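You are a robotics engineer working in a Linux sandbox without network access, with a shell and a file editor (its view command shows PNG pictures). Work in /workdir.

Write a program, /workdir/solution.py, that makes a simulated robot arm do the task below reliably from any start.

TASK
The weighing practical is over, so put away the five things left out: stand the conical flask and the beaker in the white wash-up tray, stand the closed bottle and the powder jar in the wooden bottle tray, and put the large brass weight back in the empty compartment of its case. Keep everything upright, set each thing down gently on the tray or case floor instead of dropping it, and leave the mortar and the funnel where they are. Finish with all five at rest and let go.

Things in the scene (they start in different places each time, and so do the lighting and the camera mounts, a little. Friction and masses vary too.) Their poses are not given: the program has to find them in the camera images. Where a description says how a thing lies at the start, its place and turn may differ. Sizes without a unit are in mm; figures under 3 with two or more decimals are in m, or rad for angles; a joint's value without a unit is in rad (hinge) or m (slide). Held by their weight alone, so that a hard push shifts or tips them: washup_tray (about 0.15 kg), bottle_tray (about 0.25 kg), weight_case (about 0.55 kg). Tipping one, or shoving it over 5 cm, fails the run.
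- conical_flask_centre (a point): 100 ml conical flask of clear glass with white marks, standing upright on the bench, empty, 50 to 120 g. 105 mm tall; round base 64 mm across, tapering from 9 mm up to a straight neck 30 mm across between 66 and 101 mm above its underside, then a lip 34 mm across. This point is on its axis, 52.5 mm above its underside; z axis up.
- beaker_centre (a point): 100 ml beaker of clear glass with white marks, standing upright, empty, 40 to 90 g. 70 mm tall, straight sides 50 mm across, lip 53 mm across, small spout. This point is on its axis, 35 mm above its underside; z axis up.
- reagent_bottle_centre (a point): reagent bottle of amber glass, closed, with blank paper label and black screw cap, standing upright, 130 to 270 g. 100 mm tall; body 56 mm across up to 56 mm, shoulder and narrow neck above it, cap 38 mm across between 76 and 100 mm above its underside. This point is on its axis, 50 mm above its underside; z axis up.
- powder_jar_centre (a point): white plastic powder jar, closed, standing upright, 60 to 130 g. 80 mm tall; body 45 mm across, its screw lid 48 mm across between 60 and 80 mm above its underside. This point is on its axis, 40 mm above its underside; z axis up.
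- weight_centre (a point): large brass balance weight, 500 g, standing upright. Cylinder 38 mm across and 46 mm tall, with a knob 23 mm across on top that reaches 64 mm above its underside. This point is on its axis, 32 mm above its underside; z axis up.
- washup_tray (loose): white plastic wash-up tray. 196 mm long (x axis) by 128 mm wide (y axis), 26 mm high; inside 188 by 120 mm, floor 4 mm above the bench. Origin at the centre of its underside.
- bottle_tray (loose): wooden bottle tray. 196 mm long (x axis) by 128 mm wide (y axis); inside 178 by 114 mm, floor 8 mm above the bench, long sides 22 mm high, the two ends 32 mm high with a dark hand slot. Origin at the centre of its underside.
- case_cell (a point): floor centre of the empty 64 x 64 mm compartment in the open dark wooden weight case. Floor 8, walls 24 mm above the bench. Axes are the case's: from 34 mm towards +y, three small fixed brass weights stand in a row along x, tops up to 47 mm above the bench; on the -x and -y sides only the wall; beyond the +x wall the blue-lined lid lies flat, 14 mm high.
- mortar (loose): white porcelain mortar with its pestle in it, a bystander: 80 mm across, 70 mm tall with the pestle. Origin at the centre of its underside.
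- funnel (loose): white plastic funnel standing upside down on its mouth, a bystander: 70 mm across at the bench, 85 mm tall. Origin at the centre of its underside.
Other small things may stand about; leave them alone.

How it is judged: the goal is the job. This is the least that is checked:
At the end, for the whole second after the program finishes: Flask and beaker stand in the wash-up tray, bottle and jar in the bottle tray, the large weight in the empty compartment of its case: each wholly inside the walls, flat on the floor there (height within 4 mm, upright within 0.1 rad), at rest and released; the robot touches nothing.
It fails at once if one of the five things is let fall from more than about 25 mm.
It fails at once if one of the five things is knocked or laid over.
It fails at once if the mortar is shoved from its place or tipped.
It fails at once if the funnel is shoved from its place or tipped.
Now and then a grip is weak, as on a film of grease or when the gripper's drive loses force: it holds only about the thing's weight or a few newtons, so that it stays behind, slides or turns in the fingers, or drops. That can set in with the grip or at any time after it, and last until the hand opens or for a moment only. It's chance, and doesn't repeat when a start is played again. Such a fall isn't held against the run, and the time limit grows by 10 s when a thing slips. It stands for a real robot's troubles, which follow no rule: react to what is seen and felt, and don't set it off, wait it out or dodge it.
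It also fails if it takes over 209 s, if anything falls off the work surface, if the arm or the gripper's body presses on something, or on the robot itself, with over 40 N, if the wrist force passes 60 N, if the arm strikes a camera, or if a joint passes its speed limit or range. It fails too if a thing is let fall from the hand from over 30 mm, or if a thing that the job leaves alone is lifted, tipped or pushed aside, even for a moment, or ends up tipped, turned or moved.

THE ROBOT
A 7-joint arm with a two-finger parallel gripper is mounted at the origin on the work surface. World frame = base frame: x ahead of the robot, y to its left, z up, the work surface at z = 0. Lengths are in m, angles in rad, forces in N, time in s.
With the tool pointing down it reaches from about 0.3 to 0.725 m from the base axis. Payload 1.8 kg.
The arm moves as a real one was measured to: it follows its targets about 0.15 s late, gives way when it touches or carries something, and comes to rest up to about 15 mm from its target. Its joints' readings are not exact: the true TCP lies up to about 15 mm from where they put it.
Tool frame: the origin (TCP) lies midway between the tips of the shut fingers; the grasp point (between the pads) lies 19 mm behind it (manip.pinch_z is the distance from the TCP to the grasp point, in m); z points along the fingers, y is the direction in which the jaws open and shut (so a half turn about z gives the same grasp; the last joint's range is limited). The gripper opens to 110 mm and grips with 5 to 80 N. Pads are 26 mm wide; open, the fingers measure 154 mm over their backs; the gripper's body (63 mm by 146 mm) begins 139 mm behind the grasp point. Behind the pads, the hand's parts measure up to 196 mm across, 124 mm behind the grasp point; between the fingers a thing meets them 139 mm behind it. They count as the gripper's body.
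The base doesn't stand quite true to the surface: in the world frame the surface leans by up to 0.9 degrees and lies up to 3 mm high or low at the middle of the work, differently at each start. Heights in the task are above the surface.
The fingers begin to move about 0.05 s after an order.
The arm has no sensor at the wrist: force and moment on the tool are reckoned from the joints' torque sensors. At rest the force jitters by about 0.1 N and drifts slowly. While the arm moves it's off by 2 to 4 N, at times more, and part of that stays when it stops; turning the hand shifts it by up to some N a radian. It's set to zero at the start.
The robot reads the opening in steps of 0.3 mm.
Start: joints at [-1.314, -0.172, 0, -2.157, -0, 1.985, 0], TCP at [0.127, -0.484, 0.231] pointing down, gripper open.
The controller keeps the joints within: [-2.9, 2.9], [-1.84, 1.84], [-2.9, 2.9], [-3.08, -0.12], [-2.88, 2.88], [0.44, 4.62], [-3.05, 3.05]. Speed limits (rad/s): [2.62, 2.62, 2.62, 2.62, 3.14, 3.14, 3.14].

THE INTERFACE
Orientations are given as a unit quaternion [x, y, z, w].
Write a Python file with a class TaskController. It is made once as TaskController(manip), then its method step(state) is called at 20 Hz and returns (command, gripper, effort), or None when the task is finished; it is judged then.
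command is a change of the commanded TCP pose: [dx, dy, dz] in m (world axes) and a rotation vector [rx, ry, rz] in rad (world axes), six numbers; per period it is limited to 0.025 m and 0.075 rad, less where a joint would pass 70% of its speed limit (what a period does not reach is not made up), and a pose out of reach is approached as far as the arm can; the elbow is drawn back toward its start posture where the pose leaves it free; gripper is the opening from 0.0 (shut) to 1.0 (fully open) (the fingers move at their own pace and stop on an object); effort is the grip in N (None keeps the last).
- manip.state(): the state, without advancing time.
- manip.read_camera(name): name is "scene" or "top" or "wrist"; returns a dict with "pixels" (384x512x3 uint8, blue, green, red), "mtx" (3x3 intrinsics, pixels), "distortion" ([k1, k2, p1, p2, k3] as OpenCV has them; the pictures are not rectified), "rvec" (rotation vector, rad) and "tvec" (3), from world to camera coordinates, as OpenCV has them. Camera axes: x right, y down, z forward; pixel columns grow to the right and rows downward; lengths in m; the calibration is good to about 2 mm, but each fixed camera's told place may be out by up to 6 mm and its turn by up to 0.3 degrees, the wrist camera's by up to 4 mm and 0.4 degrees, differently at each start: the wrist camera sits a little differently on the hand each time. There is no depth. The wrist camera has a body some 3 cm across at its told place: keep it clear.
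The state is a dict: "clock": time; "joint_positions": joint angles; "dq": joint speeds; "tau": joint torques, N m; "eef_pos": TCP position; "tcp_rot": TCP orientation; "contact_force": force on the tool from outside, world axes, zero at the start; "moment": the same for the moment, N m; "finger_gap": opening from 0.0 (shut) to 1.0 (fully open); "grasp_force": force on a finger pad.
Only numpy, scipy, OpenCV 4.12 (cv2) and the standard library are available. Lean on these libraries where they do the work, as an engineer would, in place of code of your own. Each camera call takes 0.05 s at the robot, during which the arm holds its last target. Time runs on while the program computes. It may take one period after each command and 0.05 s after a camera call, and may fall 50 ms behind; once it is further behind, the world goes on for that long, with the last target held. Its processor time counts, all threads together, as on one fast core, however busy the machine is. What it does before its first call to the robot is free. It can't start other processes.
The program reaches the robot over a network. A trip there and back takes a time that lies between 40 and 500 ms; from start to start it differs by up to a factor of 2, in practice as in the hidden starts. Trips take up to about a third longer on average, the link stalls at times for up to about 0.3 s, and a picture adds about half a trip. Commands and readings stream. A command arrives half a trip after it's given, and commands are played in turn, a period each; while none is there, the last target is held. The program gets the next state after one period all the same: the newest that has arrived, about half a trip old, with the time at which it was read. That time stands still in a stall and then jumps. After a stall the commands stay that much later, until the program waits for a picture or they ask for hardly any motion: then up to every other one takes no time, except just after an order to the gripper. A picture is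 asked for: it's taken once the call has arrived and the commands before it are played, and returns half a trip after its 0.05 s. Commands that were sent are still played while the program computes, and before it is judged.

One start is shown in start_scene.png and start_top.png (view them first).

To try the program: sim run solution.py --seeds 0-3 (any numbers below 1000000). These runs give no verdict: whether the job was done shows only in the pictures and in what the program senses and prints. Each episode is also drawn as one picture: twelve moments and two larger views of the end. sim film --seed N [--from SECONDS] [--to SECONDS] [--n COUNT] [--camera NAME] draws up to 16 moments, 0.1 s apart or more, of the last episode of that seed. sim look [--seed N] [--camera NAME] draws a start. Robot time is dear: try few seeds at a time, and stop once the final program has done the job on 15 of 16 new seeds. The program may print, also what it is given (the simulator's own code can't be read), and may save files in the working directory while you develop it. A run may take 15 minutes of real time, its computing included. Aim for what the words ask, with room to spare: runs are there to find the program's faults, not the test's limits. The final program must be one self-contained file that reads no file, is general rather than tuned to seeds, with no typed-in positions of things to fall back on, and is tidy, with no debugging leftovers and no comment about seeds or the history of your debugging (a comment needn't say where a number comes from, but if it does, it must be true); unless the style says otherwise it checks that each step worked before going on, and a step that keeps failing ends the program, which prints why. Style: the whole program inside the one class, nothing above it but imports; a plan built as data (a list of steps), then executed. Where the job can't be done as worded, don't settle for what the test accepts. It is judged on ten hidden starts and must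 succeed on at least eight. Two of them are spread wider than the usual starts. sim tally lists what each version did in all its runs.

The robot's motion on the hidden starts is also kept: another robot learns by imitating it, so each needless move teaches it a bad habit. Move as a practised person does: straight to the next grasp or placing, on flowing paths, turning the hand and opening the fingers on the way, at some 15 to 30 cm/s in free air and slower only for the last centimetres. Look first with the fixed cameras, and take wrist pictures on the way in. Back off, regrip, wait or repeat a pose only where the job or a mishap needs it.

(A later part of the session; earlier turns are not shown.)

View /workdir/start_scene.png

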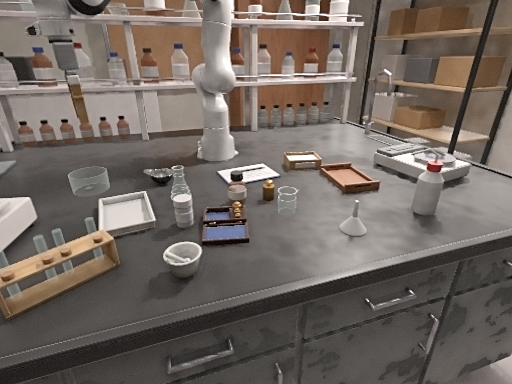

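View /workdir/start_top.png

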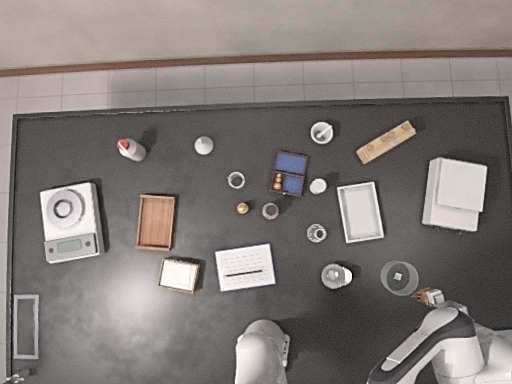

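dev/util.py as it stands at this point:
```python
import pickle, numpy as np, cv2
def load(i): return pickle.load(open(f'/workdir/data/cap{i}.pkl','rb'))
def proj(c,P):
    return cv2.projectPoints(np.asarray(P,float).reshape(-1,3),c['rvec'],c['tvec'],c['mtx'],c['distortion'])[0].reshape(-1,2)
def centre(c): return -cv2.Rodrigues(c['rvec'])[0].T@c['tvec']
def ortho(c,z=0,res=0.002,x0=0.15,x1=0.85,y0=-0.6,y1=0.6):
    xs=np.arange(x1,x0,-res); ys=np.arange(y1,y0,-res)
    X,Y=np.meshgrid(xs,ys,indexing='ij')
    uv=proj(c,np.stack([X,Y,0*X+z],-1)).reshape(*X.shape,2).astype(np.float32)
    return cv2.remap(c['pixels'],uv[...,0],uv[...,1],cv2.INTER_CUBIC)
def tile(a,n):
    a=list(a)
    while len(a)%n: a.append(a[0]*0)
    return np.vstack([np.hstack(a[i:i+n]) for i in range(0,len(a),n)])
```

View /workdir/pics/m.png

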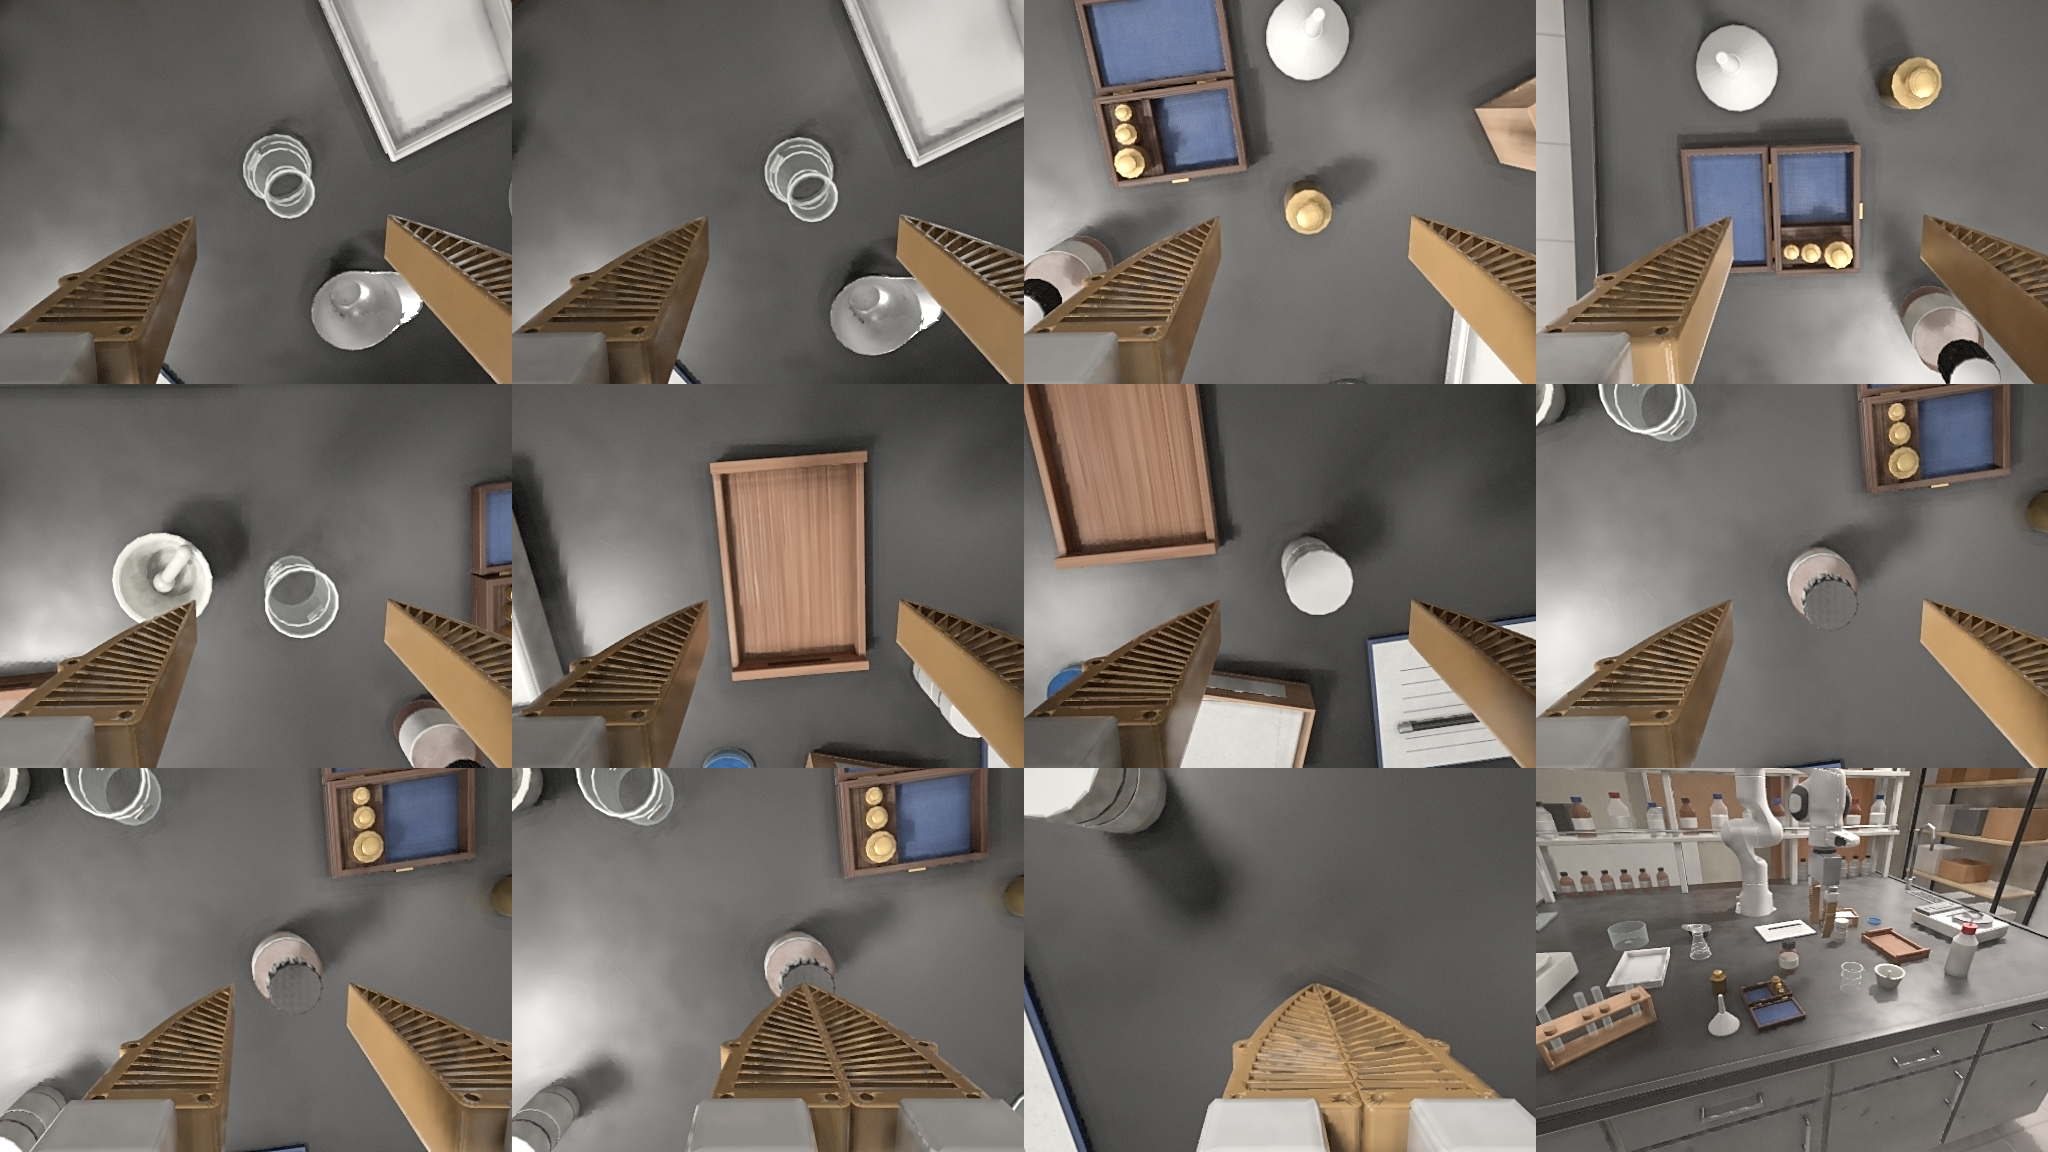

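```bash
cd /workdir/dev; cat > kin.py <<'E'
import numpy as np
from scipy.spatial.transform import Rotation as R
DH=[(0,.333,0),(0,0,-1),(0,.316,1),(.0825,0,1),(-.0825,.384,-1),(0,0,1),(.088,0,1)]
def frames(q):
    T=np.eye(4);F=[]
    for (a,d,al),t in zip(DH,q):
        ca,sa=1-abs(al),al;c,s=np.cos(t),np.sin(t)
        T=T@np.array([[c,-s,0,a],[s*ca,c*ca,-sa,-sa*d],[s*sa,c*sa,ca,ca*d],[0,0,0,1]]);F.append(T)
    return np.array(F)
def jac(q,p):
    F=frames(q);z=F[:,:3,2];return np.vstack([np.cross(z,p-F[:,:3,3]).T,z.T])
E
python3 -c "
from util import *;from kin import *
np.set_printoptions(precision=4,suppress=True,linewidth=200)
log,pics=pickle.load(open('../data/tour.pkl','rb'))
for i in [0,100,300,500]:
  st=log[i][0];T=frames(st['joint_positions'])[-1];print(T[:3,:3].T@(st['eef_pos']-T[:3,3]),R.from_matrix(T[:3,:3].T@R.from_quat(st['tcp_rot']).as_matrix()).as_rotvec(),st['joint_positions'])
for i in [0,1,2,3,4,5]:
  c,st,n=pics[i];Rt=R.from_quat(st['tcp_rot']).as_matrix();print(Rt.T@(centre(c)-st['eef_pos']),st['clock'],log[n-1][0]['clock'],log[n][0]['clock'],log[n+1][0]['clock'],log[n+2][0]['clock'],c.keys())
np.set_printoptions(precision=1)
for i in list(range(45,66,3))+list(range(96,116,3))+list(range(159,176,6))+list(range(222,240,3))+[290,340,400,480,500,505,520,530,540,595,600]:
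  st,p,y,g=log[i];e=np.r_[st['eef_pos']-p,(R.from_quat(st['tcp_rot'])*R.from_euler('xz',[np.pi,y]).inv()).as_rotvec()]
  J=jac(st['joint_positions'],st['eef_pos']);k=[0,1,3,4,5,6];print(i,np.linalg.solve(J[:,k],e)*1e3,st['dq']*1e3,st['joint_positions']*1e3)
"
```

```text
[-0.     -0.      0.3483] [0. 0. 0.] [-1.314  -0.1728  0.     -2.1598 -0.      1.9854  0.    ]
[ 0.     -0.      0.3483] [0. 0. 0.] [-0.535   0.334   0.2011 -1.7626 -0.0587  2.1111 -0.2957]
[-0.     -0.      0.3483] [ 0. -0.  0.] [ 0.518   0.3352  0.1389 -1.7001 -0.0632  2.0101  0.6667]
[ 0.     -0.      0.3483] [0. 0. 0.] [ 0.1596  0.1175  0.0341 -2.3588 -0.0129  2.4515 -1.2847]
[ 0.0737 -0.0184 -0.223 ] 2.5333 2.075 2.1333 2.625 2.675 dict_keys(['pixels', 'mtx', 'distortion', 'rvec', 'tvec'])
[ 0.0746 -0.0233 -0.2216] 4.025 3.525 3.5667 4.0667 4.1167 dict_keys(['pixels', 'mtx', 'distortion', 'rvec', 'tvec'])
[ 0.0665 -0.0221 -0.2233] 5.95 5.4583 5.525 6.0 6.0583 dict_keys(['pixels', 'mtx', 'distortion', 'rvec', 'tvec'])
[ 0.0745 -0.0234 -0.2218] 7.375 6.8583 6.925 7.4167 7.4583 dict_keys(['pixels', 'mtx', 'distortion', 'rvec', 'tvec'])
[ 0.0743 -0.0246 -0.2217] 9.9083 9.4083 9.45 9.95 9.9833 dict_keys(['pixels', 'mtx', 'distortion', 'rvec', 'tvec'])
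[ 0.0745 -0.0234 -0.2216] 11.3083 10.85 10.9083 11.3583 11.4167 dict_keys(['pixels', 'mtx', 'distortion', 'rvec', 'tvec'])
45 [-64.7 -34.6  -4.1 -16.4 -43.2  42.2] [233.7  73.6  62.4   1.4   0.6  96.5 -46.9] [ -904.9  -277.4   241.4 -2417.     53.3  2132.3  -102.5]
48 [  2.6 -11.2  -7.6 -16.7 -13.4  26.3] [ -0.   -0.8  -7.3   2.5  -0.   -0.4 -17.2] [ -844.1  -250.5   246.1 -2416.7    53.3  2162.4  -120.7]
51 [  1.9 -11.3  -7.4 -16.4 -13.4  24.7] [-0.4  0.2  0.3 -0.   0.5  0.6 -1.9] [ -844.1  -250.5   245.4 -2416.5    53.4  2162.4  -122.2]
54 [  1.4 -11.4  -7.4 -16.  -13.4  24.2] [ 25.7   0.7 -31.2  -0.2  -0.3   0.3   0.3] [ -843.   -250.5   243.9 -2416.4    53.4  2162.4  -122.3]
57 [  0.6 -11.8  -7.4 -14.  -13.5  22.7] [ 57.9  -0.6 -57.8  -0.9   0.2   0.2   0.8] [ -836.8  -250.5   237.1 -2416.4    53.3  2162.4  -122.3]
60 [  0.5 -12.4  -7.4 -11.1 -13.7  20.4] [ 72.1   0.4 -70.9   0.3  -0.    0.7   0.1] [ -826.7  -250.5   227.2 -2416.5    53.3  2162.4  -122.3]
63 [  0.2 -13.   -7.3  -7.9 -13.8  17.9] [ 70.8   0.3 -69.9  -0.2  -0.3   0.2   0.2] [ -815.3  -250.5   216.  -2416.5    53.3  2162.4  -122.3]
96 [ -2.4 -17.2 -33.7  20.5  42.1  11.8] [  5.1  36.3 -14.2  65.7  -1.7 -58.8 -41.5] [ -535.    332.8   202.7 -1767.2   -58.6  2117.6  -291.2]
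99 [ -3.8 -16.  -29.7  19.9  36.4   8.2] [  0.4   0.5  -5.1  13.6  -0.1 -22.2 -13.7] [ -535.    333.9   201.2 -1763.2   -58.7  2112.   -295.2]
102 [ -3.6 -16.  -28.9  19.9  34.8   7.4] [ 3.3  0.2  0.4  0.2  0.9 -3.1 -1.1] [ -534.7   333.9   201.1 -1762.4   -58.7  2110.4  -296. ]
105 [ -3.4 -15.7 -28.8  18.1  34.5   7.9] [ 47.5   0.6 -52.7   0.6  -0.4   0.9  -6.6] [ -530.6   333.9   196.6 -1762.3   -58.7  2110.2  -296.7]
108 [ -3.3 -15.2 -28.4  14.5  34.3   9. ] [ 60.1   0.1 -66.3   2.6   0.2  -0.2  -7.8] [ -522.7   333.9   187.9 -1762.1   -58.7  2110.3  -297.9]
111 [ -2.9 -14.6 -27.8  10.6  34.1  10.4] [ 58.3  -0.4 -62.2   3.7  -0.    1.   -6.4] [ -513.7   334.    178.1 -1761.6   -58.7  2110.2  -298.9]
114 [ -2.7 -14.2 -27.4   8.   34.   11.4] [ 55.1  -0.1 -58.7   3.5   0.    0.4  -7.3] [ -507.6   334.    171.6 -1761.2   -58.7  2110.3  -299.7]
159 [ -1.1 -19.8 -35.1 -12.6  32.8 -17.8] [-0.1  3.1 -9.3  6.4  3.7 -7.1 41.1] [ -168.4   434.3   -29.3 -1601.3     1.6  2052.8  1282.1]
165 [ -1.7 -19.8 -34.6 -12.4  31.9 -13.2] [ 0.8  0.  -0.5  0.8  0.1  0.4  3.8] [ -168.4   434.3   -30.1 -1600.7     2.3  2051.9  1286.5]
171 [ -1.7 -19.7 -34.5 -12.4  31.9 -12.4] [ 0.4 -0.7 -0.7  0.7  0.  -0.1  2.3] [ -168.3   434.3   -30.1 -1600.7     2.3  2051.9  1287.3]
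222 [ -5.4 -24.2 -42.3  16.6  37.2  12.6] [  0.2   3.3  -0.2   9.9   0.4  -9.8 -21.6] [   30.9   554.8   191.7 -1421.1   -95.8  1984.2   251.9]
225 [ -5.4 -24.1 -41.8  16.6  36.4  11. ] [ 0.1 -0.9 -0.6  2.3 -0.2 -2.6 -6.7] [   30.9   554.9   191.7 -1420.5   -95.8  1983.4   250.2]
228 [ -5.9 -24.  -41.7  16.2  36.2   9.7] [  6.7  -0.3 -18.8  -0.8  -0.4   0.  -13.9] [   31.    554.9   190.9 -1420.5   -95.8  1983.3   248.8]
231 [ -6.7 -23.5 -41.4  12.7  35.9   9.5] [ 41.5  -0.4 -57.5   3.1  -0.1  -0.7 -14.4] [   34.6   554.8   185.1 -1420.3   -95.8  1983.3   246.7]
234 [ -5.9 -22.7 -40.5   6.7  35.5  11.2] [ 56.7   0.3 -65.    4.7  -0.6   0.2  -7.1] [   42.8   554.9   175.1 -1419.6   -95.8  1983.3   245.1]
237 [ -5.  -22.1 -39.8   1.9  35.1  12.9] [ 51.6  -0.4 -61.    5.4   0.2   0.5  -8.3] [   49.6   554.9   167.3 -1419.    -95.8  1983.3   244.2]
290 [ -0.9  16.9  22.8 -13.6 -27.2 -11.2] [ 15.1   0.2 -21.8   0.4   2.   -0.4  -0.2] [  498.5   335.8   160.9 -1700.1   -69.8  2010.2   666.7]
340 [  2.2  10.2  13.9 -25.8 -27.2  26.5] [-0.4 -0.5 -1.5 -0.7 -0.4 -0.2  0.2] [  522.9  -167.2    22.9 -2394.    -21.4  2203.7   567.4]
400 [  1.3 -14.8 -25.2 -25.1  33.1  24.1] [-62.5   0.2  61.8  -0.6  -0.   -0.1  -0.1] [  184.8    33.7  -196.4 -2141.7   -12.9  2197.4     4.2]
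480 [ -3.3  10.8  21.4 -15.3 -14.2  26.2] [  0.6  -1.    0.2  -1.2  -0.   -0.2 -60.1] [  159.6   -48.9    34.1 -2242.7   -12.9  2190.4 -1278. ]
500 [ -3.4 -18.    0.   -4.9 -42.7  12. ] [  0.4 325.2  -0.1  -8.8   0.2 336.4  -0.1] [  159.6   117.5    34.1 -2358.8   -12.9  2451.5 -1284.7]
505 [ -3.4   1.4   3.1  -4.8 -18.8  12. ] [ 0.2  0.5  0.1 28.5 -0.5 -0.9 -0.2] [  159.6   141.5    34.1 -2356.2   -12.9  2480.5 -1284.7]
520 [ -2.6 -29.7   5.4  -2.4 -51.7  10.3] [  1.1  17.4  -0.6 -27.8  -0.5  45.    0.6] [  160.1   142.2    34.1 -2359.1   -12.9  2484.6 -1284.7]
530 [ -2.2 -30.2   3.2  -0.9 -50.1   9.3] [ 4.4 43.6 -3.8 -4.   0.2 46.9 -0.1] [  160.8   164.2    33.6 -2363.2   -12.9  2510.7 -1284.7]
540 [ -2.2 -31.3   2.2  -0.1 -50.3   8.7] [ 3.8 45.2 -4.1 -3.2 -0.  48.2 -0.5] [  163.1   186.2    31.1 -2365.3   -12.9  2534.6 -1284.7]
595 [ -2.2  -6.2  -9.8 -13.1  20.4  18.1] [ 1.1 -0.5 -2.3 -5.5 -0.7 -0.1  0.1] [  170.8    -1.5    24.5 -2322.5   -12.9  2338.  -1284.7]
600 [ -2.1  -6.2  -9.9 -13.1  20.4  18.1] [ 2.  -0.2 -0.3  0.5  0.6 -1.   0.5] [  171.2    -1.5    24.1 -2322.6   -12.9  2338.  -1284.7]
```

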